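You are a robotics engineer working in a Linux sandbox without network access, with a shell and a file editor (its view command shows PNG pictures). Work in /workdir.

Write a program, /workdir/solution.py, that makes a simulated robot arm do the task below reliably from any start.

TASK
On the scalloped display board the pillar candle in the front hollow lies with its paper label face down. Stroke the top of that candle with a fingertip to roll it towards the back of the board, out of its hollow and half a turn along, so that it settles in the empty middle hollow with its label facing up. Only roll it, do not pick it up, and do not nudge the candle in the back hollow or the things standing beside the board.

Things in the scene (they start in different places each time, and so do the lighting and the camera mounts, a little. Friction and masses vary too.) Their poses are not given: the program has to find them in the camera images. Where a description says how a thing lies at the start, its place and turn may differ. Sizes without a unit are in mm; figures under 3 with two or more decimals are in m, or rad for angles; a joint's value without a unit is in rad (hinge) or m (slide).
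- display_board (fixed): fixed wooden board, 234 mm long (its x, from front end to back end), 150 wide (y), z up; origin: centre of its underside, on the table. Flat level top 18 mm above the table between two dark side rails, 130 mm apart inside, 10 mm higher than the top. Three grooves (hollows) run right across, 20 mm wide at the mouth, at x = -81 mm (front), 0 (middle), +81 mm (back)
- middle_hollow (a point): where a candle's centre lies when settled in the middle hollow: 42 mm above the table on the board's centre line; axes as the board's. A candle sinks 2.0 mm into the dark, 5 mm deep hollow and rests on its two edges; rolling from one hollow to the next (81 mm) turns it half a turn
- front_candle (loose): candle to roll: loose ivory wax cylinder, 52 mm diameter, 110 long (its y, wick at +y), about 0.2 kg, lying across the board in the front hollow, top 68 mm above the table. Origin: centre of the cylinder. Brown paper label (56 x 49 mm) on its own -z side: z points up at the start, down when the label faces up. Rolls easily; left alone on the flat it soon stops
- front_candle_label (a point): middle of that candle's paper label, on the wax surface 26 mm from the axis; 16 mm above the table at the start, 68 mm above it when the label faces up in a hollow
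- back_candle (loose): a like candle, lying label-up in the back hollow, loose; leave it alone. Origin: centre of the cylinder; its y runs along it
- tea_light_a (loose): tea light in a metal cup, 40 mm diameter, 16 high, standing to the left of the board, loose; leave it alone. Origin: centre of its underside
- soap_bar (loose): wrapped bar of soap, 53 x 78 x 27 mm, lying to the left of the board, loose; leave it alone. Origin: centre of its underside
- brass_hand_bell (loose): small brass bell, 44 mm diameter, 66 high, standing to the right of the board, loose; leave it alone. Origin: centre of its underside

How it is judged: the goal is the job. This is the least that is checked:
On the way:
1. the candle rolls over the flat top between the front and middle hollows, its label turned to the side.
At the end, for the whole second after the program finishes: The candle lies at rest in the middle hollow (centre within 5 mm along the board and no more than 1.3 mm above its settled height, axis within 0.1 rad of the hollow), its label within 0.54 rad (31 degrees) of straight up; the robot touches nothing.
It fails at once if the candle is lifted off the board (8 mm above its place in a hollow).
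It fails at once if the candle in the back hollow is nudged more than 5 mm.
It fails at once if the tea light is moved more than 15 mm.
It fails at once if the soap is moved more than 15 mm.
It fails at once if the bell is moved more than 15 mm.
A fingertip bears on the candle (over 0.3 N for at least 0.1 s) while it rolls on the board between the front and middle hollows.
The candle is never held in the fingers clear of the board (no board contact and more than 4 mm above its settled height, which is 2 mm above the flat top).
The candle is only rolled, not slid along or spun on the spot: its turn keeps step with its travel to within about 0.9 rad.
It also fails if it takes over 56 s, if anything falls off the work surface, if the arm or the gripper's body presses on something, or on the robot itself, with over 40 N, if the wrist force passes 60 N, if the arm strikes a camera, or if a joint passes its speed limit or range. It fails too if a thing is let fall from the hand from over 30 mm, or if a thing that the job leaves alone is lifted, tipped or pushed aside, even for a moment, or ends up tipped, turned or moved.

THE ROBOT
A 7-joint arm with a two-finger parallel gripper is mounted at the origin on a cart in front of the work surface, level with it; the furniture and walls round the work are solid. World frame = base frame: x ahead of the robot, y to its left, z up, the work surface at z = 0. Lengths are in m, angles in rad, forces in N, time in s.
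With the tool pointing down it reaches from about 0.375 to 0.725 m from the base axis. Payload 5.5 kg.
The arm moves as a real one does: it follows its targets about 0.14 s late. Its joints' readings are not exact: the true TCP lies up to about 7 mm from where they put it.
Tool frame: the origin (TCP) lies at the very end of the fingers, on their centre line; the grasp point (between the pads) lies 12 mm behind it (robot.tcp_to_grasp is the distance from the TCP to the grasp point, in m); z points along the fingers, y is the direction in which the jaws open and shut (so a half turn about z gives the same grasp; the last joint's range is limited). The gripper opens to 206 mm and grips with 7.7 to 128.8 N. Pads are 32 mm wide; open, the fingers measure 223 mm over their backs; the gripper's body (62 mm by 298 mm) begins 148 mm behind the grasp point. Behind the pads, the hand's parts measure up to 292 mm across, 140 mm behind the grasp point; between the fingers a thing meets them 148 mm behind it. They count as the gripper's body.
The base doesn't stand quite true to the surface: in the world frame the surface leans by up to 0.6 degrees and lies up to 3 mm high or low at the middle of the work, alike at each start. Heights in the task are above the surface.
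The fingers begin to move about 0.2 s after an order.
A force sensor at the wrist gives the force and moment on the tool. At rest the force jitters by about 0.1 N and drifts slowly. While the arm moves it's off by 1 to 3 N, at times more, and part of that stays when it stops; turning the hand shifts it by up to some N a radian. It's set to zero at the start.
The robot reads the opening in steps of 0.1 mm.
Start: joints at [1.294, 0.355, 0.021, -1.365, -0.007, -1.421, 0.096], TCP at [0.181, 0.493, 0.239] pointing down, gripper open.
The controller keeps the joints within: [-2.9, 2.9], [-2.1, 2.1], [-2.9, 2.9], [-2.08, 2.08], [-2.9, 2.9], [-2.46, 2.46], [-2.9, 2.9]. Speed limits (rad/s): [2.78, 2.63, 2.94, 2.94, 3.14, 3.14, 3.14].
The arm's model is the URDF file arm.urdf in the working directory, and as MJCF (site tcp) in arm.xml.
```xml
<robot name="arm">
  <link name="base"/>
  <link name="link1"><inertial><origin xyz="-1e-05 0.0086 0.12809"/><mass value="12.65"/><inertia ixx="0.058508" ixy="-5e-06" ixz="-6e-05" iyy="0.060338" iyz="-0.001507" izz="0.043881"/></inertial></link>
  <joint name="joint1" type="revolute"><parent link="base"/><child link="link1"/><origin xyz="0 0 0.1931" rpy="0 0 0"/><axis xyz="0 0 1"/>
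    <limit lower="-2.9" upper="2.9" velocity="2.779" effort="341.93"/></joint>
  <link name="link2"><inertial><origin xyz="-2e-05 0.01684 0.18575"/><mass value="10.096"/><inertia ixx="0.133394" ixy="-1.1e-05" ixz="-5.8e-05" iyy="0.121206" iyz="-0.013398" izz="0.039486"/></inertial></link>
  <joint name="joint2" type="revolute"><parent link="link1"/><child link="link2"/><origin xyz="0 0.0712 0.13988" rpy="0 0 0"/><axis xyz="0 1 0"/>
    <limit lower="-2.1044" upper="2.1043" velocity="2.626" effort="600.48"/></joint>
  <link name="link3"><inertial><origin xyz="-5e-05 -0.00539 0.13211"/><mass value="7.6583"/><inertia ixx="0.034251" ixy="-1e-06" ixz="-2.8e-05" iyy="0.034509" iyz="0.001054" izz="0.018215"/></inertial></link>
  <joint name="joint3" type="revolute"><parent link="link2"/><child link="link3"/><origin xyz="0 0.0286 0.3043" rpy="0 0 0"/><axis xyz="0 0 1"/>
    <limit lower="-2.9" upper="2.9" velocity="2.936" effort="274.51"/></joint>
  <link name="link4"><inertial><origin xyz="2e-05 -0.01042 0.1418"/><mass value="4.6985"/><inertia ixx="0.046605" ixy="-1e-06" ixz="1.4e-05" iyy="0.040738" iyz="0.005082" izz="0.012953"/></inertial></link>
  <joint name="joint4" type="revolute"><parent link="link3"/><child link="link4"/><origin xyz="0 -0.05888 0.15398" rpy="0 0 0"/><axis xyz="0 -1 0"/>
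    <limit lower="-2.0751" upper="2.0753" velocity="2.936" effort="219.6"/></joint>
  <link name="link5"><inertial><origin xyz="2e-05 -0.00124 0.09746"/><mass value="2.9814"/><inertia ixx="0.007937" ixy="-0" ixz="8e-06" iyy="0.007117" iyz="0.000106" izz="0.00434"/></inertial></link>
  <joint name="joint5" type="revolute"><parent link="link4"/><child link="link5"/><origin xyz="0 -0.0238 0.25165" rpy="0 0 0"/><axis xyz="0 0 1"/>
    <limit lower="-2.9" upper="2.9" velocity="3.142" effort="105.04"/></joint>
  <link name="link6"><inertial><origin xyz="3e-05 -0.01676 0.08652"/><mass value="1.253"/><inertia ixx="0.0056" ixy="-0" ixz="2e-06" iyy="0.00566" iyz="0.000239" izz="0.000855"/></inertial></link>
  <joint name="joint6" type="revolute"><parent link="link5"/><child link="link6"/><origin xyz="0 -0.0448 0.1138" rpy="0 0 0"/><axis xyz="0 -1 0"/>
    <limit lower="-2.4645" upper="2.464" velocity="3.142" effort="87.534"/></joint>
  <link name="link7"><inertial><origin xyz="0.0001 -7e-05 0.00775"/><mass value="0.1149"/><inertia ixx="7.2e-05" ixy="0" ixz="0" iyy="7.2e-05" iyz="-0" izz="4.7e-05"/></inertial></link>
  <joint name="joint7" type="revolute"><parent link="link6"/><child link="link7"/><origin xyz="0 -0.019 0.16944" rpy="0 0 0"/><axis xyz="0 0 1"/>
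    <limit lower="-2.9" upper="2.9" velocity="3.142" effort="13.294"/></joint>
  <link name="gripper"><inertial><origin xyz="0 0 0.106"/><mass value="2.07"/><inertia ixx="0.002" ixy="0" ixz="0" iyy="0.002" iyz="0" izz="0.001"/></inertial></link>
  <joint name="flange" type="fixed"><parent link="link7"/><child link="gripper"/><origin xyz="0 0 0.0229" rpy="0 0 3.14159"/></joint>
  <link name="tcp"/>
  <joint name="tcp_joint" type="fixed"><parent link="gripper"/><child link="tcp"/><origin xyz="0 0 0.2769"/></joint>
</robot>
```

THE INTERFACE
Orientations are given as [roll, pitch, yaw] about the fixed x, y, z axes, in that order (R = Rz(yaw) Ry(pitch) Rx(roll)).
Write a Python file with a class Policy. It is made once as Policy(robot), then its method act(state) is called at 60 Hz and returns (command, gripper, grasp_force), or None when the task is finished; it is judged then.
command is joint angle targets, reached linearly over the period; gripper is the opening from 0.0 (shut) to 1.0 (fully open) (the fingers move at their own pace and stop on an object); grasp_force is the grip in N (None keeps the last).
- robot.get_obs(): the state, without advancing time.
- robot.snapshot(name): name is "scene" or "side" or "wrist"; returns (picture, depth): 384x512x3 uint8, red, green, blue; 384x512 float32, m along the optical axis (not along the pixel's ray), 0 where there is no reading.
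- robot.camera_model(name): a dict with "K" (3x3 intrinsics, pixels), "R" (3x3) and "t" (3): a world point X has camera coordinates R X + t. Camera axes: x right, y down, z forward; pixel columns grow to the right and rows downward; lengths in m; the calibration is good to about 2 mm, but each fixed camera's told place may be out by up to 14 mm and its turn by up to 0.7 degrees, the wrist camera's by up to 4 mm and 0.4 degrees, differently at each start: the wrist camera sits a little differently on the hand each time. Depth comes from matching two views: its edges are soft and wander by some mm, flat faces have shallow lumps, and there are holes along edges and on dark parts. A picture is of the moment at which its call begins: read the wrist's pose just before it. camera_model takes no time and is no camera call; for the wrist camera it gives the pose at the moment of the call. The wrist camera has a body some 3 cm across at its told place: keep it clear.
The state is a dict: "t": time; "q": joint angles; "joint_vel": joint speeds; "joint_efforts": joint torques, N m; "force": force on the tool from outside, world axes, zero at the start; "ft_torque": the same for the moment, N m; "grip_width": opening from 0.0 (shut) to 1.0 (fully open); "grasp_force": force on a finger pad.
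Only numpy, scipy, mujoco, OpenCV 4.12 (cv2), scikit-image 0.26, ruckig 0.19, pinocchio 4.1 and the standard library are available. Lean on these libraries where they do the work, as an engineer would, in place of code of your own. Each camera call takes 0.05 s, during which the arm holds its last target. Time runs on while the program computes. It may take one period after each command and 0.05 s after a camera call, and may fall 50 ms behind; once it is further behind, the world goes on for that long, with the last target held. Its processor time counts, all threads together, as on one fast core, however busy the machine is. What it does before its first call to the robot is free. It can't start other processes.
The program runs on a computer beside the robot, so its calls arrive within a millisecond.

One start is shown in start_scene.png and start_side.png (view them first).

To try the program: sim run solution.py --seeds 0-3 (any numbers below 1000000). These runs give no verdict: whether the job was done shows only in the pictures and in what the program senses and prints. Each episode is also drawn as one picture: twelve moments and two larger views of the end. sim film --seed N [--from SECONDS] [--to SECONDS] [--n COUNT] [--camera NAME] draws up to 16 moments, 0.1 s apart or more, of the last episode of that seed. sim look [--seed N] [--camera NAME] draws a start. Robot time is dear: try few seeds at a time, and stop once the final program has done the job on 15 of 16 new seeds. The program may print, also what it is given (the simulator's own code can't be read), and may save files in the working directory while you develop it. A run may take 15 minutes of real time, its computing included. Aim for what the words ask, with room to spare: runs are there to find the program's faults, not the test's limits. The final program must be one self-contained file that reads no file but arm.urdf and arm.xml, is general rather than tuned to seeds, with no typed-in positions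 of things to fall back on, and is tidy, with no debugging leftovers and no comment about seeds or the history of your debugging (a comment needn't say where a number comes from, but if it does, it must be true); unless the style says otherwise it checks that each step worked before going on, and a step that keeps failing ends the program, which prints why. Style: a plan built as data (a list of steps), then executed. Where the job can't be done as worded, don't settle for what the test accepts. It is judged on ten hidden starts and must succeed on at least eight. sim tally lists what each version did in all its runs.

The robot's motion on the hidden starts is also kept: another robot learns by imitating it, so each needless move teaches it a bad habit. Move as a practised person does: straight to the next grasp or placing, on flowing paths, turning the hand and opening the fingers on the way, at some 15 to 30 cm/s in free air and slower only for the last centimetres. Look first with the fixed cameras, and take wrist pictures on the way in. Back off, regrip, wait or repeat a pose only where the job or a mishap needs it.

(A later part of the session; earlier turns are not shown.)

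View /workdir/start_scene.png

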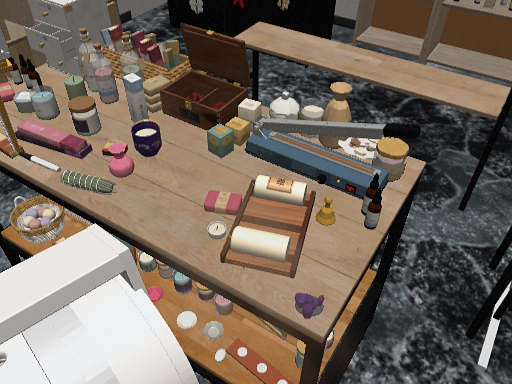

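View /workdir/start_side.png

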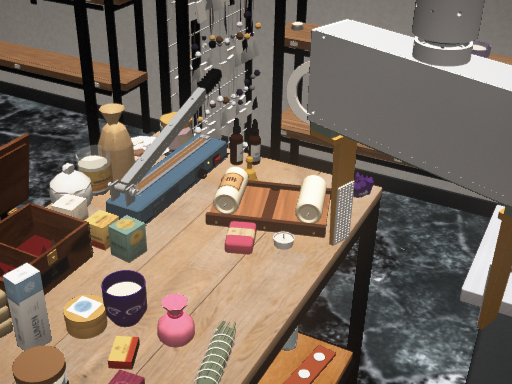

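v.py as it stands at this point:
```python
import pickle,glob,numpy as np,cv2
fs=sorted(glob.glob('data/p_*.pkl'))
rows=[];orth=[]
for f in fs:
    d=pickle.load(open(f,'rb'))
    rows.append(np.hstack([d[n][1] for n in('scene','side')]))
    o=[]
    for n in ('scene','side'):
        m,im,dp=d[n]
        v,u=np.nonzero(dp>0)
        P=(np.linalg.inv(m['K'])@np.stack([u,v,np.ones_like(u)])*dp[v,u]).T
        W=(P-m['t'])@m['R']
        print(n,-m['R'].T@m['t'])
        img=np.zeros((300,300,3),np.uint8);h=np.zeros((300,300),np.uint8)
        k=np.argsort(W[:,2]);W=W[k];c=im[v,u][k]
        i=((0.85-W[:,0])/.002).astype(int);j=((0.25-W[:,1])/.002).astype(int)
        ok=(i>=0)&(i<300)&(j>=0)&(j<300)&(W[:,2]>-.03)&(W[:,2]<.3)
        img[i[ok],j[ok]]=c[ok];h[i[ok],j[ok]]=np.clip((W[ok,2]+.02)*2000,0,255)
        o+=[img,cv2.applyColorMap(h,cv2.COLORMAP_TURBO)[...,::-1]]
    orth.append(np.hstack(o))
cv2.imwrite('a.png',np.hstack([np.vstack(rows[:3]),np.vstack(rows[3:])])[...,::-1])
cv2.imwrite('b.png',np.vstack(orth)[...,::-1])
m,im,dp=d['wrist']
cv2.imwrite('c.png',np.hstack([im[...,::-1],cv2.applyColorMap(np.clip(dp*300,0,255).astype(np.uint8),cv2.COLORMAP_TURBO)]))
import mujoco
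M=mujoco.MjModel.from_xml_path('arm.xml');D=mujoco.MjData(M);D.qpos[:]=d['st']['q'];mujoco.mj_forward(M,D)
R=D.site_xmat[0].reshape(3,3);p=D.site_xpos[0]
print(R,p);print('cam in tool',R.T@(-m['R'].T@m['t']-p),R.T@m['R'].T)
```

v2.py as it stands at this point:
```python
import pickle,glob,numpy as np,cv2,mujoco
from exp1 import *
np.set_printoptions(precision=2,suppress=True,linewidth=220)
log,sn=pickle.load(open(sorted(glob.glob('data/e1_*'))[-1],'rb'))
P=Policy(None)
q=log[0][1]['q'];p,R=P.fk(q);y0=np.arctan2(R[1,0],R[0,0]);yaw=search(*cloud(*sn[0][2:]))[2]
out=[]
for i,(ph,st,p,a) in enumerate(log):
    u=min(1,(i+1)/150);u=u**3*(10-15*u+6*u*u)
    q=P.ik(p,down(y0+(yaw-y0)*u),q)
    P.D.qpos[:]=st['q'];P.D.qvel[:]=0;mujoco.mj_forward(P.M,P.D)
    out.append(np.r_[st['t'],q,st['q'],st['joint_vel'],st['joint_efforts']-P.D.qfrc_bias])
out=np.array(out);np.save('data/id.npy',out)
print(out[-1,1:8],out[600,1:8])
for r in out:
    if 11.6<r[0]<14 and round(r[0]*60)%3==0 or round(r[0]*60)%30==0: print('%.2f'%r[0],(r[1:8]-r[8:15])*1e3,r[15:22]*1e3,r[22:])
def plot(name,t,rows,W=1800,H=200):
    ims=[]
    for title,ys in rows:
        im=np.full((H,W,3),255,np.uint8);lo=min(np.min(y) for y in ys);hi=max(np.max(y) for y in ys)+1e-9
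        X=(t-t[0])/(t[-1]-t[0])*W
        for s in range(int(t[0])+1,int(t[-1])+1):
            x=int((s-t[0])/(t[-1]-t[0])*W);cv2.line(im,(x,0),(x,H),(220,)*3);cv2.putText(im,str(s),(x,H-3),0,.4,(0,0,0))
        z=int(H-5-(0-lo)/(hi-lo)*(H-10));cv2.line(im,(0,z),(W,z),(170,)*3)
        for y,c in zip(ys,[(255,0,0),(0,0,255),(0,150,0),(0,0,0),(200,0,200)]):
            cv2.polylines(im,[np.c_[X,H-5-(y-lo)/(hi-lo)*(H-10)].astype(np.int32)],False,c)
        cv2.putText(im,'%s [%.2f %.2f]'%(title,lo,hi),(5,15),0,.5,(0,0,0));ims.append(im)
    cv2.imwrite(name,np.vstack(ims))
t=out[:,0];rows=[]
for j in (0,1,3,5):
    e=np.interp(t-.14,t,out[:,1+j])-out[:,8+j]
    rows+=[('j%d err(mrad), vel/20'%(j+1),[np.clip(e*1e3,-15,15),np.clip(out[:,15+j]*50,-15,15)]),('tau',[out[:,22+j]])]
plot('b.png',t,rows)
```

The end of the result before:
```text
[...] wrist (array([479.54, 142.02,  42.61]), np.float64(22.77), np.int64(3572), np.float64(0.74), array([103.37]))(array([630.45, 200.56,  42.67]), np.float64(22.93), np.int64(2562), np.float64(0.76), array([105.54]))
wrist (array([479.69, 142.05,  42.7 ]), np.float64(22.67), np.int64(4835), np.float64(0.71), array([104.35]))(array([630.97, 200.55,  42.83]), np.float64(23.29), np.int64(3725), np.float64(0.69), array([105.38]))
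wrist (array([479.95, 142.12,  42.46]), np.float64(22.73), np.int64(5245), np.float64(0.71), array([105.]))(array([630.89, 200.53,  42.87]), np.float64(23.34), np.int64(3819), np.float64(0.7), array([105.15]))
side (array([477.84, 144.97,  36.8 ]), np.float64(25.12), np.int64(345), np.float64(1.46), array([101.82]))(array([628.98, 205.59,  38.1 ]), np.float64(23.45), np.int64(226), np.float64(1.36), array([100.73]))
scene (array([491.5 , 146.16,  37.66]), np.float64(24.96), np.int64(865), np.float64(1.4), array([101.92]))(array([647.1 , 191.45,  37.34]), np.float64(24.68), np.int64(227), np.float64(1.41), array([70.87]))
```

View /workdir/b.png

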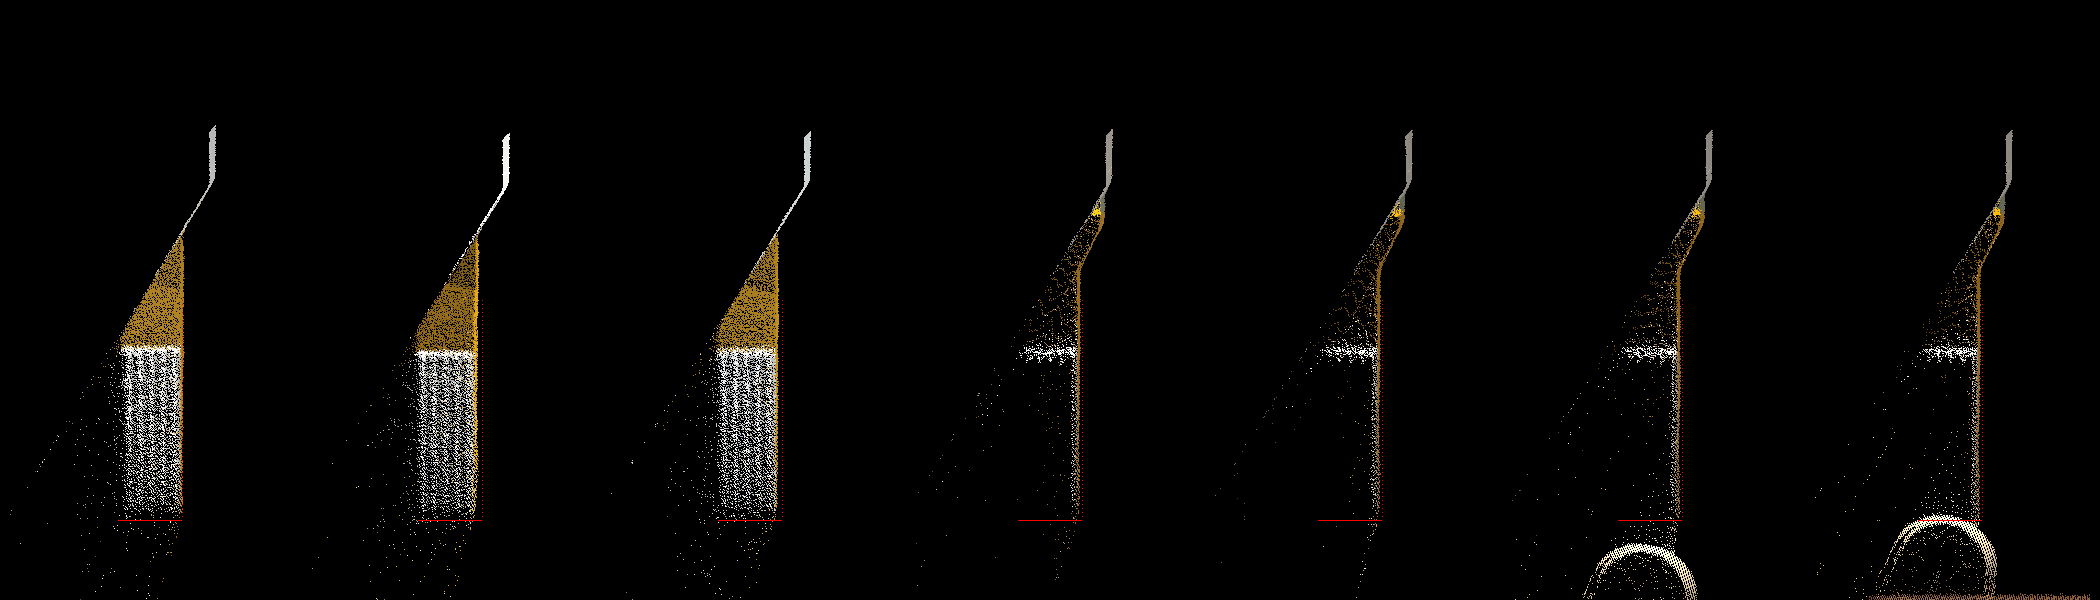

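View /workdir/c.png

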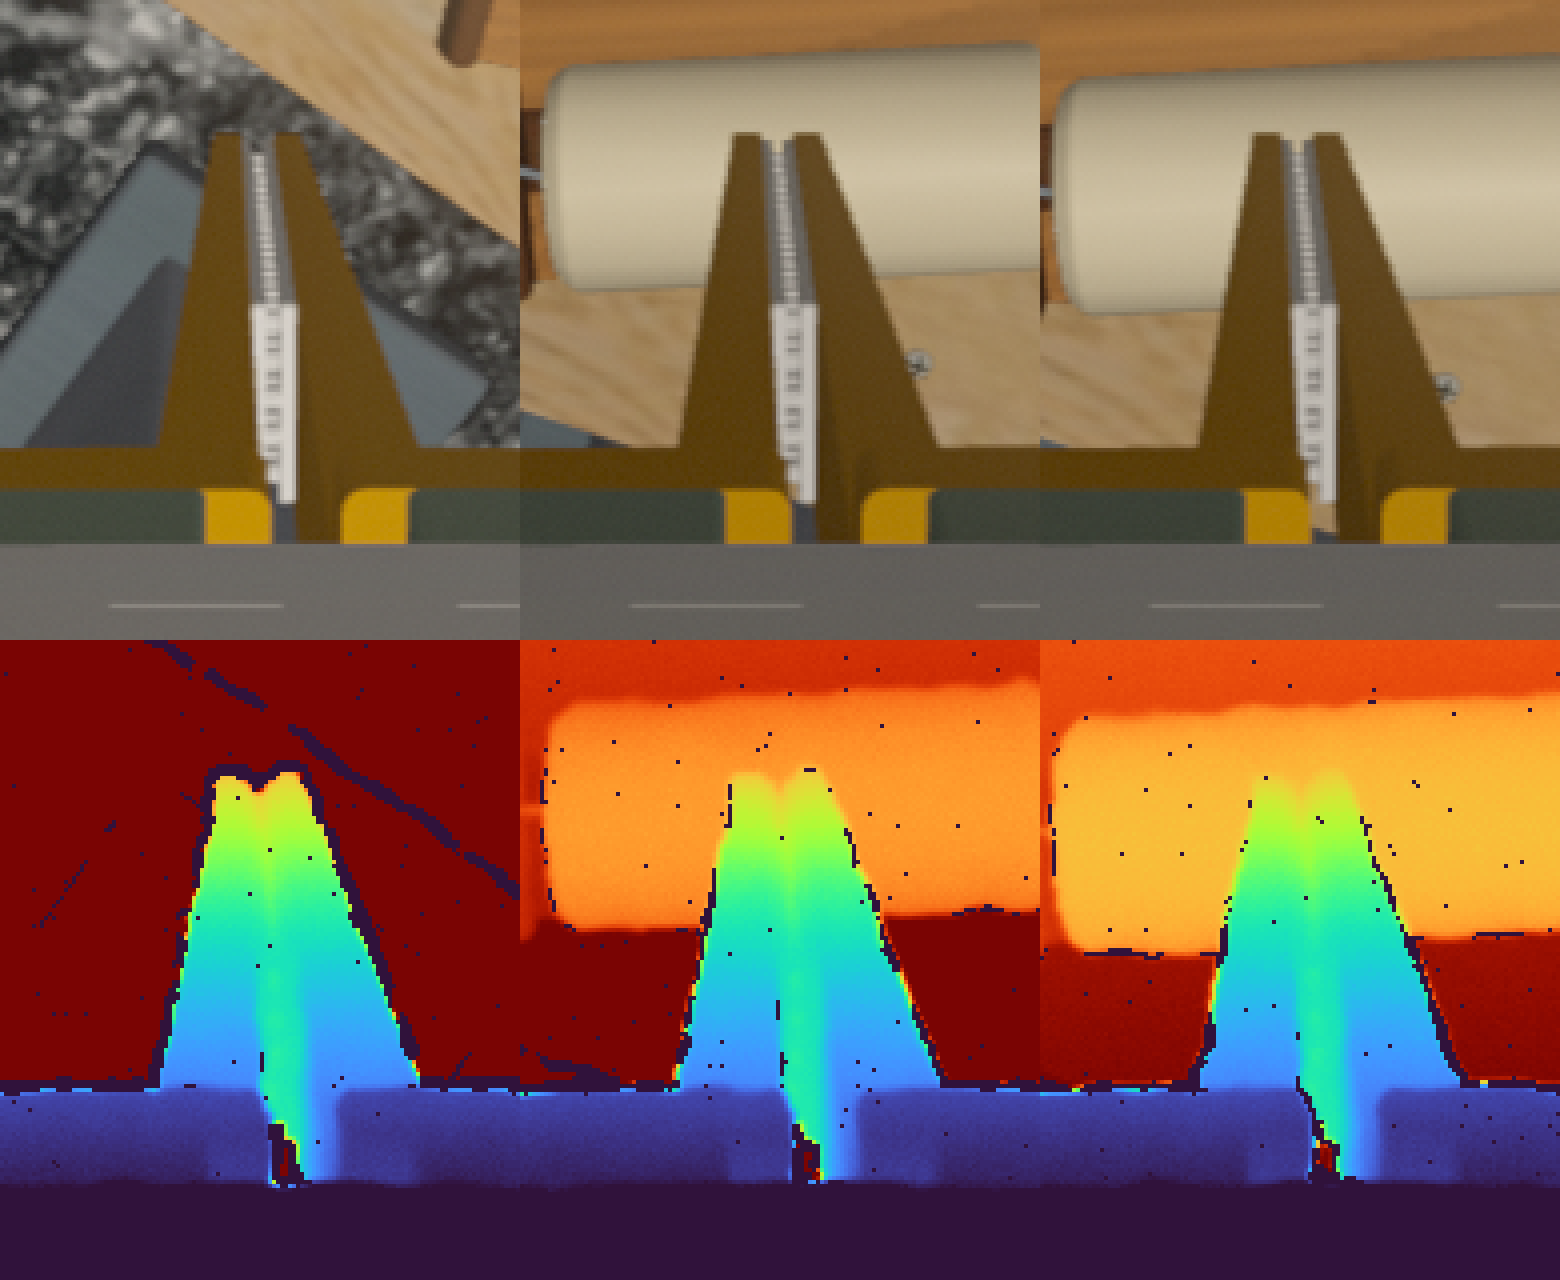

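```bash
cd /workdir; cat > solution.py <<'E'
"""Roll the front candle into the middle hollow with one stroke of the closed fingertips.

The fingertip does not slip on the wax. Its leading edge lands just behind the candle's top,
the top passes under its flat end, and its trailing edge lets the candle down into the hollow.
The hand follows the path of that rolling contact; the wrist force trims its height.
"""
from collections import deque, namedtuple

import cv2
import mujoco
import numpy as np
import ruckig
from scipy.optimize import least_squares
from scipy.spatial.transform import Rotation

DT = 1 / 60
UP = np.array([0.0, 0.0, 1.0])

# Candle and board (m, rad)
RADIUS = 0.026
LENGTH = 0.110
PITCH = 0.081                       # from one hollow to the next
AXIS_HEIGHT = 0.042                 # of a settled candle, above the table
HALF_MOUTH = 0.010
EDGE_TURN = np.arcsin(HALF_MOUTH / RADIUS)      # turn about a hollow's edge, in or out
FULL_TURN = 2 * EDGE_TURN + (PITCH - 2 * HALF_MOUTH) / RADIUS

# Hand, in the tool frame (m)
TIP_HALF = 0.016                    # half the fingertip's length along tool x
BODY_EDGE = np.array([0.031, 0.0, -0.166])      # lower edge of the body's face below the camera

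# Motion
FREE_LIMITS = (0.28, 0.5, 2.0)      # speed, acceleration, jerk
STROKE_LIMITS = (0.05, 0.05, 0.2)
TOUCH_SPEED = 0.010
RELEASE_SPEED = 0.015
GLIDE_SLOPE = 0.25                  # the tip lands moving forward, so that no joint reverses under load
TOUCH_MARGIN = 0.003                # the slow approach begins this far before the expected touch
LOOK_DISTANCE = 0.14                # path left to go when the wrist picture is taken
LIFT = 0.06
RELEASE_TURN = FULL_TURN - 0.12     # well past the middle hollow's edge
LANDING_RANGE = (0.45, 0.95)        # angle behind the candle's top at which the tip may land

# Force (N)
TOUCH_FORCE = 2.0
STROKE_FORCE = 8.0
MAX_FORCE = 32.0
GRIP_FORCE = 20.0
TRIM_GAIN = 2.0e-4                  # m/s of height per N of force error
MAX_TRIM = 0.005

MAX_ATTEMPTS = 3

Step = namedtuple("Step", "name run")


class StepFailed(Exception):
    """A step's check did not hold; the message says why."""


# ---------------------------------------------------------------- geometry

def yaw_matrix(yaw):
    c, s = np.cos(yaw), np.sin(yaw)
    return np.array([[c, -s, 0.0], [s, c, 0.0], [0.0, 0.0, 1.0]])


def smoothstep(u):
    u = np.clip(u, 0.0, 1.0)
    return u * u * (3 - 2 * u)


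class Frame(namedtuple("Frame", "origin yaw")):
    """A level frame whose x is the rolling direction."""

    def local(self, points):
        return (points - self.origin) @ yaw_matrix(self.yaw)

    def world(self, points):
        return self.origin + self.vector(points)

    def vector(self, vectors):
        return np.asarray(vectors) @ yaw_matrix(self.yaw).T


def axis_path(turn):
    """Travel and rise of the candle's axis once it has turned so far from the front hollow."""
    leave = np.clip(turn, 0, EDGE_TURN) - EDGE_TURN
    enter = np.clip(turn - (FULL_TURN - EDGE_TURN), 0, EDGE_TURN)
    flat = np.clip(turn - EDGE_TURN, 0, FULL_TURN - 2 * EDGE_TURN)
    travel = HALF_MOUTH + RADIUS * (np.sin(leave) + flat + np.sin(enter))
    rise = RADIUS * (np.cos(leave) + np.cos(enter) - 1 - np.cos(EDGE_TURN))
    return travel, rise


def stroke_path(travelled):
    """TCP positions, relative to the candle's present centre, that roll it into the middle hollow."""
    turns = np.linspace(0, FULL_TURN, 200)
    start = np.interp(travelled, axis_path(turns)[0], turns)
    turns = np.linspace(start, RELEASE_TURN, 200)
    flat_turn = 2 * TIP_HALF / RADIUS
    landing = np.clip((RELEASE_TURN - start - flat_turn) / 2 + 0.05, *LANDING_RANGE)
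    swept = turns - start - landing
    on_flat = np.clip(swept, 0, flat_turn)
    bearing = swept - on_flat       # of the contact, ahead of the candle's top
    travel, rise = axis_path(turns)
    x = travel - travel[0] + RADIUS * (np.sin(bearing) + on_flat) - TIP_HALF
    z = rise - rise[0] + RADIUS * np.cos(bearing)
    return np.c_[x, np.zeros_like(x), z]


def bezier(a, b, c, d):
    u = np.linspace(0, 1, 400)[:, None]
    return (1 - u) ** 3 * a + 3 * (1 - u) ** 2 * u * b + 3 * (1 - u) * u ** 2 * c + u ** 3 * d


class Motion:
    """Jerk-limited travel along a polyline."""

    def __init__(self, points, limits, start_speed=0.0, end_speed=0.0):
        self.points = points
        self.arc = np.r_[0, np.cumsum(np.linalg.norm(np.diff(points, axis=0), axis=1))]
        self.length = self.arc[-1]
        request = ruckig.InputParameter(1)
        request.current_position, request.current_velocity = [0.0], [start_speed]
        request.target_position, request.target_velocity = [self.length], [end_speed]
        request.max_velocity, request.max_acceleration, request.max_jerk = ([v] for v in limits)
        self.profile = ruckig.Trajectory(1)
        ruckig.Ruckig(1).calculate(request, self.profile)
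        self.duration = self.profile.duration

    def at(self, time):
        """Position, and distance gone, at this time."""
        gone = self.profile.at_time(min(time, self.duration))[0][0]
        return np.array([np.interp(gone, self.arc, axis) for axis in self.points.T]), gone


class Arm:
    """Kinematics with the tool pointing down. Joint 3 stays put, which keeps the arm in a plane."""

    MOVING = [0, 1, 3, 4, 5, 6]

    def __init__(self):
        self.model = mujoco.MjModel.from_xml_path("arm.xml")
        self.data = mujoco.MjData(self.model)
        self.site = self.model.site("tcp").id

    def pose(self, q):
        self.data.qpos[:] = q
        mujoco.mj_kinematics(self.model, self.data)
        return self.data.site_xpos[self.site].copy(), self.data.site_xmat[self.site].reshape(3, 3).copy()

    def solve(self, position, yaw, q):
        goal = yaw_matrix(yaw) @ np.diag([1.0, -1.0, -1.0])
        q, jacobian = q.copy(), np.zeros((6, 7))
        for _ in range(3):
            at, turn = self.pose(q)
            mujoco.mj_comPos(self.model, self.data)
            mujoco.mj_jacSite(self.model, self.data, jacobian[:3], jacobian[3:], self.site)
            error = np.r_[position - at, Rotation.from_matrix(goal @ turn.T).as_rotvec()]
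            q[self.MOVING] += np.linalg.solve(jacobian[:, self.MOVING], error)
        low, high = self.model.jnt_range.T
        if np.any(q < low + 0.02) or np.any(q > high - 0.02):
            raise StepFailed("the path is out of the arm's reach")
        return q


# ---------------------------------------------------------------- vision

def point_cloud(camera, picture, depth, stride=1):
    """World points and their colours."""
    rows, cols = (stride * index for index in np.nonzero(depth[::stride, ::stride]))
    K, d = camera["K"], depth[rows, cols]
    local = np.c_[(cols - K[0, 2]) / K[0, 0] * d, (rows - K[1, 2]) / K[1, 1] * d, d]
    return (local - camera["t"]) @ camera["R"], picture[rows, cols].astype(np.float32)


def is_wax(colours):
    red, green, blue = colours.T
    return (red > 70) & (green > 0.86 * red) & (blue > 0.66 * red) & (blue <= red)


def level_with_table(points):
    """The points with z measured from the table's plane."""
    near = points[np.abs(points[:, 2]) < 0.04][::5]
    counts, edges = np.histogram(near[:, 2], 20)
    plane = np.array([0.0, 0.0, edges[counts.argmax():][:2].mean()])
    design = np.c_[near[:, :2], np.ones(len(near))]
    for tolerance in (0.010, 0.006, 0.004):
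        inliers = np.abs(near[:, 2] - design @ plane) < tolerance
        plane = np.linalg.lstsq(design[inliers], near[inliers, 2], rcond=None)[0]
    return np.c_[points[:, :2], points[:, 2] - points[:, :2] @ plane[:2] - plane[2]]


def match_board(points, colours):
    """Best match, seen from above, of two parallel candles with the board's top between them."""
    cell = 0.007
    corner = points[:, :2].min(axis=0)
    cells = ((points[:, :2] - corner) / cell).astype(int)
    height = points[:, 2]
    wax, top = np.zeros((2, *(cells.max(axis=0) + 1)), np.float32)
    wax[tuple(cells[is_wax(colours) & (height > 0.040) & (height < 0.078)].T)] = 1
    top[tuple(cells[(height > 0.011) & (height < 0.026)].T)] = 1
    offsets = np.moveaxis(np.mgrid[-18:19, -18:19], 0, -1) * cell
    best_score, best = 0.0, None
    for yaw in np.radians(np.arange(-90, 90, 12)):
        x, y = np.moveaxis(offsets @ yaw_matrix(yaw)[:2, :2], -1, 0)
        score = 1.0
        for layer, band in ((wax, abs(x - PITCH) < RADIUS), (wax, abs(x + PITCH) < RADIUS),
                            (top, abs(x) < PITCH - RADIUS)):
            kernel = (band & (abs(y) < LENGTH / 2)).astype(np.float32)
            score = score * cv2.filter2D(layer, -1, kernel / kernel.sum(), borderType=cv2.BORDER_CONSTANT)
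        peak = np.unravel_index(score.argmax(), score.shape)
        if score[peak] > best_score:
            best_score = score[peak]
            best = Frame(np.r_[corner + (np.array(peak) + 0.5) * cell, AXIS_HEIGHT], yaw)
    if best_score < 0.12:
        raise StepFailed("no board with two candles in view")
    return best


def fit_candle(points, guess):
    """Frame at the centre of the lying candle near the guess."""
    points = points[np.all(np.abs(guess.local(points)) < (0.055, 0.095, 0.045), axis=1)]
    frame = guess
    for tolerance in (0.014, 0.006, 0.003):
        x, y, z = frame.local(points).T
        on = (abs(np.hypot(x, z) - RADIUS) < tolerance) & (z > 0.004) & (abs(y) < 0.075)
        if on.sum() < 80:
            raise StepFailed("too little of the candle is visible")
        ends = np.percentile(y[on], [1, 99])
        on &= abs(y - ends.mean()) < 0.45 * LENGTH
        x, y, z = x[on], y[on] - ends.mean(), z[on]
        dx, dz, turn = least_squares(lambda p: np.hypot(x - p[0] + p[2] * y, z - p[1]) - RADIUS,
                                     np.zeros(3), loss="soft_l1", f_scale=0.001, max_nfev=8).x
        frame = Frame(frame.world([dx, ends.mean(), dz]), frame.yaw + turn)
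    if not 0.75 * LENGTH < ends[1] - ends[0] < 1.15 * LENGTH:
        raise StepFailed("the thing seen is not as long as the candle")
    return frame


def label_bearings(points, colours, candle):
    """Angles from the top of the label's points, and the label's share of the candle's middle."""
    x, y, z = candle.local(points).T
    band = (abs(np.hypot(x, z) - RADIUS) < 0.004) & (abs(y) < 0.026) & (z > 0)
    red, _, blue = colours.T
    label = band & ~is_wax(colours) & (blue > 0.25 * red)
    return np.arctan2(x[label], z[label]), label.sum() / max(band.sum(), 1)


def locate_board(points, colours):
    """Frame at the middle hollow, x towards the candle whose label is up, from a fixed camera."""
    reach = np.hypot(points[:, 0], points[:, 1])
    near = (points[:, 0] > 0) & (reach > 0.25) & (reach < 0.9) & (np.abs(points[:, 2]) < 0.12)
    points, colours = level_with_table(points[near]), colours[near]
    rough = match_board(points, colours)
    candles = [fit_candle(points, Frame(rough.world([x, 0, 0]), rough.yaw)) for x in (-PITCH, PITCH)]
    shares = [label_bearings(points, colours, candle)[1] for candle in candles]
    if abs(shares[1] - shares[0]) < 0.2:
        raise StepFailed("cannot tell which candle has its label down")
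    yaw = np.mean([candle.yaw for candle in candles])
    if shares[0] > shares[1]:
        candles.reverse()
        yaw -= np.copysign(np.pi, yaw)
    front = Frame(np.r_[candles[0].origin[:2], AXIS_HEIGHT], yaw)
    return Frame(front.world([PITCH, 0, 0]), yaw)


def wrist_camera_error(camera, picture, points, colours, tcp, tool):
    """World offset of the wrist camera's points, from where it sees the closed hand."""
    x, y, z = ((points - tcp) @ tool).T
    finger = (colours[:, 2] < 0.35 * colours[:, 0]) & (abs(x - TIP_HALF) < 0.008) & (abs(y) < 0.02) & (abs(z + 0.04) < 0.025)
    body = (abs(x - BODY_EDGE[0]) < 0.008) & (abs(y) < 0.05) & (z < BODY_EDGE[2] - 0.006)
    if finger.sum() < 20 or body.sum() < 200:
        raise StepFailed("the wrist camera does not see the closed fingers")

    # The grey body's lower edge is a step in blue; its ray meets the body's face at the edge's height.
    pixel = camera["K"] @ (camera["R"] @ (tcp + tool @ BODY_EDGE) + camera["t"])
    col, row = (pixel[:2] / pixel[2]).astype(int)
    first = row - 22
    steps = np.diff(picture[first:row + 23, col - 70:col + 70, 2].mean(axis=1))
    around = np.clip(steps.argmax(), 1, len(steps) - 2) + np.arange(-1, 2)
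    edge_row = first + 0.5 + np.average(around, weights=np.maximum(steps[around], 1e-6))
    ray = tool.T @ camera["R"].T @ np.linalg.solve(camera["K"], [col, edge_row, 1.0])
    eye = tool.T @ (-camera["R"].T @ camera["t"] - tcp)
    edge = eye + ray * (np.median(x[body]) - eye[0]) / ray[0]

    error = np.array([np.median(x[finger]) - TIP_HALF, 0.0, edge[2] - BODY_EDGE[2]])
    if np.abs(error).max() > 0.008:
        raise StepFailed("the wrist camera's view of the hand is implausible")
    return tool @ error


def locate_rolled_candle(points, board):
    """The candle that lies somewhere from the front hollow to the middle one."""
    x, y, z = board.local(points).T
    crown = (x > -PITCH - 0.05) & (x < 0.03) & (abs(y) < 0.05) & (z > 0.014) & (z < 0.038)
    if crown.sum() < 50:
        raise StepFailed("no candle between the front and middle hollows")
    return fit_candle(points, Frame(board.world([np.median(x[crown]), 0, 0]), board.yaw))


# ---------------------------------------------------------------- policy

class Policy:
    def __init__(self, robot):
        self.arm = Arm()
        self.robot = robot
        self.state = self.q = self.target = self.yaw = None
        self.board = None           # frame at the middle hollow
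        self.candle = None          # frame at the centre of the candle to roll
        self.board_refined = False
        self.recent_forces = deque(maxlen=12)
        self.force_zero = np.zeros(3)
        self.velocity = np.zeros(3)

        reach = Step("reach behind the candle", self.reach)
        roll = [Step("touch the candle", self.touch), Step("stroke the candle", self.stroke)]
        lift = Step("lift the finger", self.lift)
        check = Step("check the candle", self.check)
        self.plan = [Step("find the board", self.find_board), reach, *roll, lift, check]
        self.recovery = [lift, Step("look again", self.look_again), reach, *roll, lift, check]
        self.commands = self.execute()

    def act(self, state):
        self.state = state
        self.recent_forces.append(state["force"])
        if self.q is None:
            self.q = np.array(state["q"])
            self.target, tool = self.arm.pose(self.q)
            self.yaw = np.arctan2(tool[1, 0], tool[0, 0])
        q = next(self.commands, None)
        return None if q is None else (q, 0.0, GRIP_FORCE)

    def execute(self):
        steps = self.plan
        for _ in range(MAX_ATTEMPTS):
            try:
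                for step in steps:
                    yield from step.run()
                print("Done: the candle lies label-up in the middle hollow.")
                return
            except StepFailed as failure:
                reason = f"could not {step.name}: {failure}"
                print(reason.capitalize() + ".")
                steps = self.plan if self.board is None else self.recovery
        if self.board is not None:
            yield from self.lift()
        print(f"Giving up after {MAX_ATTEMPTS} attempts: {reason}.")

    # ---- helpers

    def command(self, position, yaw):
        self.q = self.arm.solve(position, yaw, self.q)
        self.velocity = (position - self.target) / DT
        self.target, self.yaw = position, yaw
        return self.q

    def ticks(self, duration):
        """The time since the start at which each coming command is due."""
        start, elapsed = self.robot.get_obs()["t"], 0.0
        while elapsed < duration:
            elapsed = self.robot.get_obs()["t"] - start + DT
            yield elapsed

    def contact_force(self):
        """Force on the fingertip along the board's axes."""
        force = (self.state["force"] - self.force_zero) @ yaw_matrix(self.yaw)
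        if np.linalg.norm(force) > MAX_FORCE:
            raise StepFailed(f"the fingertip meets {np.linalg.norm(force):.0f} N")
        return force

    def planned_stroke(self):
        return stroke_path(self.board.local(self.candle.origin)[0] + PITCH)

    def glide(self):
        """Direction of the landing, and the point at which its slow part begins."""
        direction = self.candle.vector([1.0, 0.0, -GLIDE_SLOPE]) / np.hypot(1.0, GLIDE_SLOPE)
        return direction, self.candle.world(self.planned_stroke()[0]) - TOUCH_MARGIN * direction

    def look(self):
        """Update the candle's frame from a wrist picture; returns the picture's points and colours."""
        tcp, tool = self.arm.pose(self.robot.get_obs()["q"])
        camera = self.robot.camera_model("wrist")
        picture, depth = self.robot.snapshot("wrist")
        points, colours = point_cloud(camera, picture, depth, stride=2)
        points = points - wrist_camera_error(camera, picture, points, colours, tcp, tool)
        self.candle = locate_rolled_candle(points, self.board)
        if not self.board_refined:
            self.board = Frame(self.candle.world([PITCH, 0, 0]), self.candle.yaw)
            self.board_refined = True
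        return points, colours

    # ---- steps

    def find_board(self):
        for name in ("scene", "side"):
            try:
                self.board = locate_board(*point_cloud(self.robot.camera_model(name), *self.robot.snapshot(name)))
            except StepFailed as failure:
                reason = failure
            else:
                self.candle = Frame(self.board.world([-PITCH, 0, 0]), self.board.yaw)
                return
            yield self.q
        raise reason

    def reach(self):
        """One curve down to just behind the candle, corrected by a wrist picture on the way."""
        direction, goal = self.glide()
        start, start_yaw, goal_yaw = self.target, self.yaw, self.candle.yaw
        run_in = goal - 0.05 * direction
        over = np.r_[0.4 * start[:2] + 0.6 * run_in[:2], start[2]]
        motion = Motion(bezier(start, over, run_in, goal), FREE_LIMITS, end_speed=TOUCH_SPEED)
        shift, twist = np.zeros(3), 0.0
        looked_at = 0.0 if self.board_refined else None
        for time in self.ticks(motion.duration):
            position, gone = motion.at(time)
            blend = 0.0 if looked_at is None else smoothstep((time - looked_at) / (0.8 * (motion.duration - looked_at)))
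            yaw = start_yaw + (goal_yaw - start_yaw) * smoothstep(time / (0.8 * motion.duration))
            yield self.command(position + blend * shift, yaw + blend * twist)
            self.contact_force()
            if looked_at is None and motion.length - gone < LOOK_DISTANCE:
                self.look()
                shift, twist, looked_at = self.glide()[1] - goal, self.candle.yaw - goal_yaw, time + 0.08

    def touch(self):
        """Glide on until the wrist feels the candle."""
        direction, start = self.glide()
        for time in self.ticks((TOUCH_MARGIN + 0.009) / TOUCH_SPEED):
            yield self.command(start + TOUCH_SPEED * time * direction, self.yaw)
            if time < 0.2:          # the arm lags its targets, so the tip is still clear
                self.force_zero = np.mean(list(self.recent_forces)[-5:], axis=0)
            elif self.contact_force() @ (-0.6, 0.0, 0.8) > TOUCH_FORCE:
                return
        raise StepFailed("nothing felt where the candle was seen")

    def stroke(self):
        """Follow the rolling contact's path, trimming the height to keep a light pressure."""
        path = self.planned_stroke()
        motion = Motion(self.target + self.candle.vector(path - path[0]), STROKE_LIMITS, TOUCH_SPEED, RELEASE_SPEED)
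        trim = 0.0
        for time in self.ticks(motion.duration):
            trim += TRIM_GAIN * (self.contact_force()[2] - STROKE_FORCE) * DT
            if abs(trim) > MAX_TRIM:
                raise StepFailed("the candle is not following the fingertip")
            yield self.command(motion.at(time)[0] + trim * UP, self.yaw)

    def lift(self):
        """Rise clear of the candles, unless the tip is there already, and let the arm catch up."""
        top = self.board.origin[2] + RADIUS + LIFT
        if self.target[2] < top - 0.001:
            goal = np.r_[self.target[:2], top] - self.board.vector([0.02, 0, 0])
            path = bezier(self.target, self.target + 0.03 * UP, goal - 0.01 * UP, goal)
            motion = Motion(path, FREE_LIMITS)
            for time in self.ticks(motion.duration):
                yield self.command(motion.at(time)[0], self.yaw)
        for _ in self.ticks(0.2):
            yield self.q

    def look_again(self):
        self.look()
        if self.board.local(self.candle.origin)[0] > -HALF_MOUTH / 2:
            raise StepFailed("the candle has reached the middle hollow, so another stroke cannot help")
        yield self.q

    def check(self):
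        points, colours = self.look()
        along, _, above = self.board.local(self.candle.origin)
        skew = self.candle.yaw - self.board.yaw
        bearings, share = label_bearings(points, colours, self.candle)
        tilt = np.percentile(bearings, [3, 97]).mean() if share > 0.2 else np.pi
        print(f"Candle: {1e3 * along:+.1f} mm along, {1e3 * above:+.1f} mm up, axis {skew:+.3f} rad, label {tilt:+.2f} rad.")
        if abs(along) > 0.004 or abs(skew) > 0.07:
            raise StepFailed("it has not settled in the middle hollow")
        if abs(tilt) > 0.45:
            raise StepFailed("its label does not face up")
        yield self.q
E
cat > tail.py <<'E'

import pickle as _pk, time as _tm
_Base=Policy; _wce=wrist_camera_error
def wrist_camera_error(*a):
    e=_wce(*a); print('camerr',np.round(a[-1].T@e*1e3,2)); return e
class _Rob:
    def __init__(s,r): s.r=r; s.snaps=[]
    def __getattr__(s,n): return getattr(s.r,n)
    def snapshot(s,n):
        o=s.r.get_obs();m=s.r.camera_model(n);x=s.r.snapshot(n);s.snaps.append((n,o,m)+tuple(x));return x
class Policy(_Base):
    def __init__(s,r):
        super().__init__(_Rob(r));s.log=[];s.ph=''
        def wrap(st):
            def run():
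                s.ph=st.name.split()[0];yield from st.run()
            return Step(st.name,run)
        s.plan=[wrap(x) for x in s.plan];s.recovery=[wrap(x) for x in s.recovery]
    def act(s,st):
        o=super().act(st)
        s.log.append((s.ph,st,s.q.copy(),s.target.copy(),s.arm.pose(st['q'])[0],s.force_zero.copy(),None if s.board is None else tuple(s.board)))
        if o is None:
            n='data/r_%d.pkl'%(_tm.time_ns()//1000);_pk.dump((s.log,s.robot.snaps),open(n,'wb'))
            L=[l for l in s.log if l[0]=='stroke']
            if L:
                F=np.array([(l[1]['force']-l[5])@yaw_matrix(s.board.yaw) for l in L]);A=s.board.local(np.array([l[4] for l in L]))*1e3
                fl=abs(A[:,0]+45)<15
                print(n,'board',np.round(s.board.origin,3),round(s.board.yaw,2),'t',round(L[0][1]['t'],2),round(L[-1][1]['t'],2),'touch',np.round(A[0]-1e3*(stroke_path(0)[0]-[PITCH,0,0]),1),'flat z',np.round(A[fl,2].mean()-28,2))
                print('Fz pct',np.round(np.percentile(F[10:,2],[0,10,50,90,100]),1),'Fy',np.round([F[:,1].min(),F[:,1].max()],1),'end',np.round(A[-1],1))
        return o
E
cat > off.py <<'E'
import pickle,glob,time
from solution import *
for f in sorted(glob.glob('data/p_*.pkl')):
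    d=pickle.load(open(f,'rb'))
    for n in('scene','side'):
        t=time.process_time()
        try:b=locate_board(*point_cloud(*d[n]))
        except StepFailed as e:b=e
        print(n,b,time.process_time()-t)
log,sn=pickle.load(open(sorted(glob.glob('data/e1_*'))[-1],'rb'))
b=locate_board(*point_cloud(*sn[0][2:]))
for n,(p,R),m,im,dp in sn[2:7]:
    t=time.process_time();P,C=point_cloud(m,im,dp,2);e=wrist_camera_error(m,im,P,C,p,R);print(R.T@e,locate_rolled_candle(P-e,b),time.process_time()-t)
print(stroke_path(0)[::20]*1e3,stroke_path(0)[-1])
E
OMP_NUM_THREADS=1 python3 off.py
cat > pl.py <<'E'
import pickle,glob,sys,cv2
from solution import *
def plot(t,rows,W=900,H=150):
    ims=[]
    for title,ys in rows:
        im=np.full((H,W,3),255,np.uint8);lo=min(np.min(y) for y in ys);hi=max(np.max(y) for y in ys)+1e-9
        X=(t-t[0])/(t[-1]-t[0])*W
        for s in range(int(t[0])+1,int(t[-1])+1):
            x=int((s-t[0])/(t[-1]-t[0])*W);cv2.line(im,(x,0),(x,H),(220,)*3);cv2.putText(im,str(s),(x,H-3),0,.4,(0,0,0))
        z=int(H-5-(0-lo)/(hi-lo)*(H-10));cv2.line(im,(0,z),(W,z),(170,)*3)
        for y,c in zip(ys,[(255,0,0),(0,150,0),(0,0,255),(0,0,0),(200,0,200)]):
            cv2.polylines(im,[np.c_[X,H-5-(y-lo)/(hi-lo)*(H-10)].astype(np.int32)],False,c)
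        cv2.putText(im,'%s [%.2f %.2f]'%(title,lo,hi),(5,15),0,.5,(0,0,0));im[-1]=0;im[:,-1]=0;ims.append(im)
    return np.vstack(ims)
out=[]
for f in sorted(glob.glob('data/r_*'))[-int(sys.argv[1]):] if sys.argv[1].isdigit() else sys.argv[1:]:
    log,sn=pickle.load(open(f,'rb'));b=Frame(*log[-1][6])
    t=np.array([l[1]['t'] for l in log]);F=np.array([(l[1]['force']-l[5])@yaw_matrix(b.yaw) for l in log])
    A=b.local(np.array([l[4] for l in log]))*1e3;T=b.local(np.array([l[3] for l in log]))*1e3
    E=np.stack([np.interp(t-.15,t,T[:,i]) for i in range(3)],1)-A
    V=np.array([l[1]['joint_vel'] for l in log]);sp=np.linalg.norm(np.gradient(A,t,axis=0),axis=1)
    out.append(plot(t,[('F xyz=BGR',F.T),('z act,cmd',[np.clip(A[:,2],0,35),np.clip(T[:,2],0,35)]),('err',np.clip(E.T,-5,5)),('y',[np.clip(A[:,1],-6,6)]),('jv 1 2 4 6',np.clip(V[:,[0,1,3,5]].T,-.15,.15)),('speed',[sp])]))
out+=[out[0]*0]*(len(out)%2)
cv2.imwrite('a.png',np.vstack([np.hstack(out[i:i+2]) for i in range(0,len(out),2)]))
E
```

```text
scene Frame(origin=array([0.56716245, 0.21355247, 0.042     ]), yaw=np.float64(0.0788603366392107)) 0.09075696599999994
side Frame(origin=array([0.5678254 , 0.21725044, 0.042     ]), yaw=np.float64(0.08233737968659047)) 0.09413356699999997
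scene Frame(origin=array([0.53462881, 0.18070604, 0.042     ]), yaw=np.float64(-0.3790469022292633)) 0.08291716100000002
side Frame(origin=array([0.55580404, 0.18562515, 0.042     ]), yaw=np.float64(-0.35011197444485387)) 0.08211749200000007
scene Frame(origin=array([0.53387277, 0.06622795, 0.042     ]), yaw=np.float64(-0.43149901061122675)) 0.08611160299999998
side Frame(origin=array([0.54417043, 0.08953872, 0.042     ]), yaw=np.float64(-0.40406945422445195)) 0.14033459300000006
scene Frame(origin=array([0.56372699, 0.17950822, 0.042     ]), yaw=np.float64(0.4288181594460635)) 0.07797002999999991
side Frame(origin=array([0.55266413, 0.16987038, 0.042     ]), yaw=np.float64(0.3296237172587023)) 0.09233759500000005
scene Frame(origin=array([0.55517254, 0.17075153, 0.042     ]), yaw=np.float64(-0.17855413395013536)) 0.08700703300000012
side Frame(origin=array([0.55788683, 0.17652743, 0.042     ]), yaw=np.float64(-0.19819581160347685)) 0.10266173099999998
scene Frame(origin=array([0.56808417, 0.18151754, 0.042     ]), yaw=np.float64(-0.3767660091633718)) 0.07991562099999983
side Frame(origin=array([0.58584327, 0.18395112, 0.042     ]), yaw=np.float64(-0.3569486609125233)) 0.09749605799999994
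[-1.99887454e-03 -7.90050915e-20 -1.32215837e-03] Frame(origin=array([0.4804611 , 0.14359875, 0.04071329]), yaw=np.float64(0.4050133885398195)) 0.010222664000000048
[-1.86811183e-03  1.11703704e-19 -1.35196350e-03] Frame(origin=array([0.48105361, 0.14282641, 0.04097704]), yaw=np.float64(0.3936401865617398)) 0.010360533999999921
[-1.80998116e-03 -1.61761232e-19 -1.36014678e-03] Frame(origin=array([0.48135122, 0.14241116, 0.04121458]), yaw=np.float64(0.39902007932400474)) 0.00991572400000007
[-1.81818959e-03 -2.00267113e-19 -1.36221750e-03] Frame(origin=array([0.4812833 , 0.14260929, 0.04121276]), yaw=np.float64(0.39483269112043373)) 0.009270624000000005
[-1.74963501e-03 -5.67337767e-20 -1.37090550e-03] Frame(origin=array([0.48138649, 0.14247924, 0.04135648]), yaw=np.float64(0.39521147554153746)) 0.010938294000000015
[[-37.03452791   0.          15.28229811]
 [-23.89536208   0.          22.75464558]
 [ -9.08398113   0.          26.54348926]
 [  6.51291297   0.          27.98565815]
 [ 22.27338497   0.          28.        ]
 [ 38.03401577   0.          28.        ]
 [ 53.79464657   0.          28.        ]
 [ 69.55527737   0.          28.        ]
 [ 85.24722434   0.          27.18230614]
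 [100.34882412   0.          24.10359052]] [0.11345875 0.         0.01833043]
```

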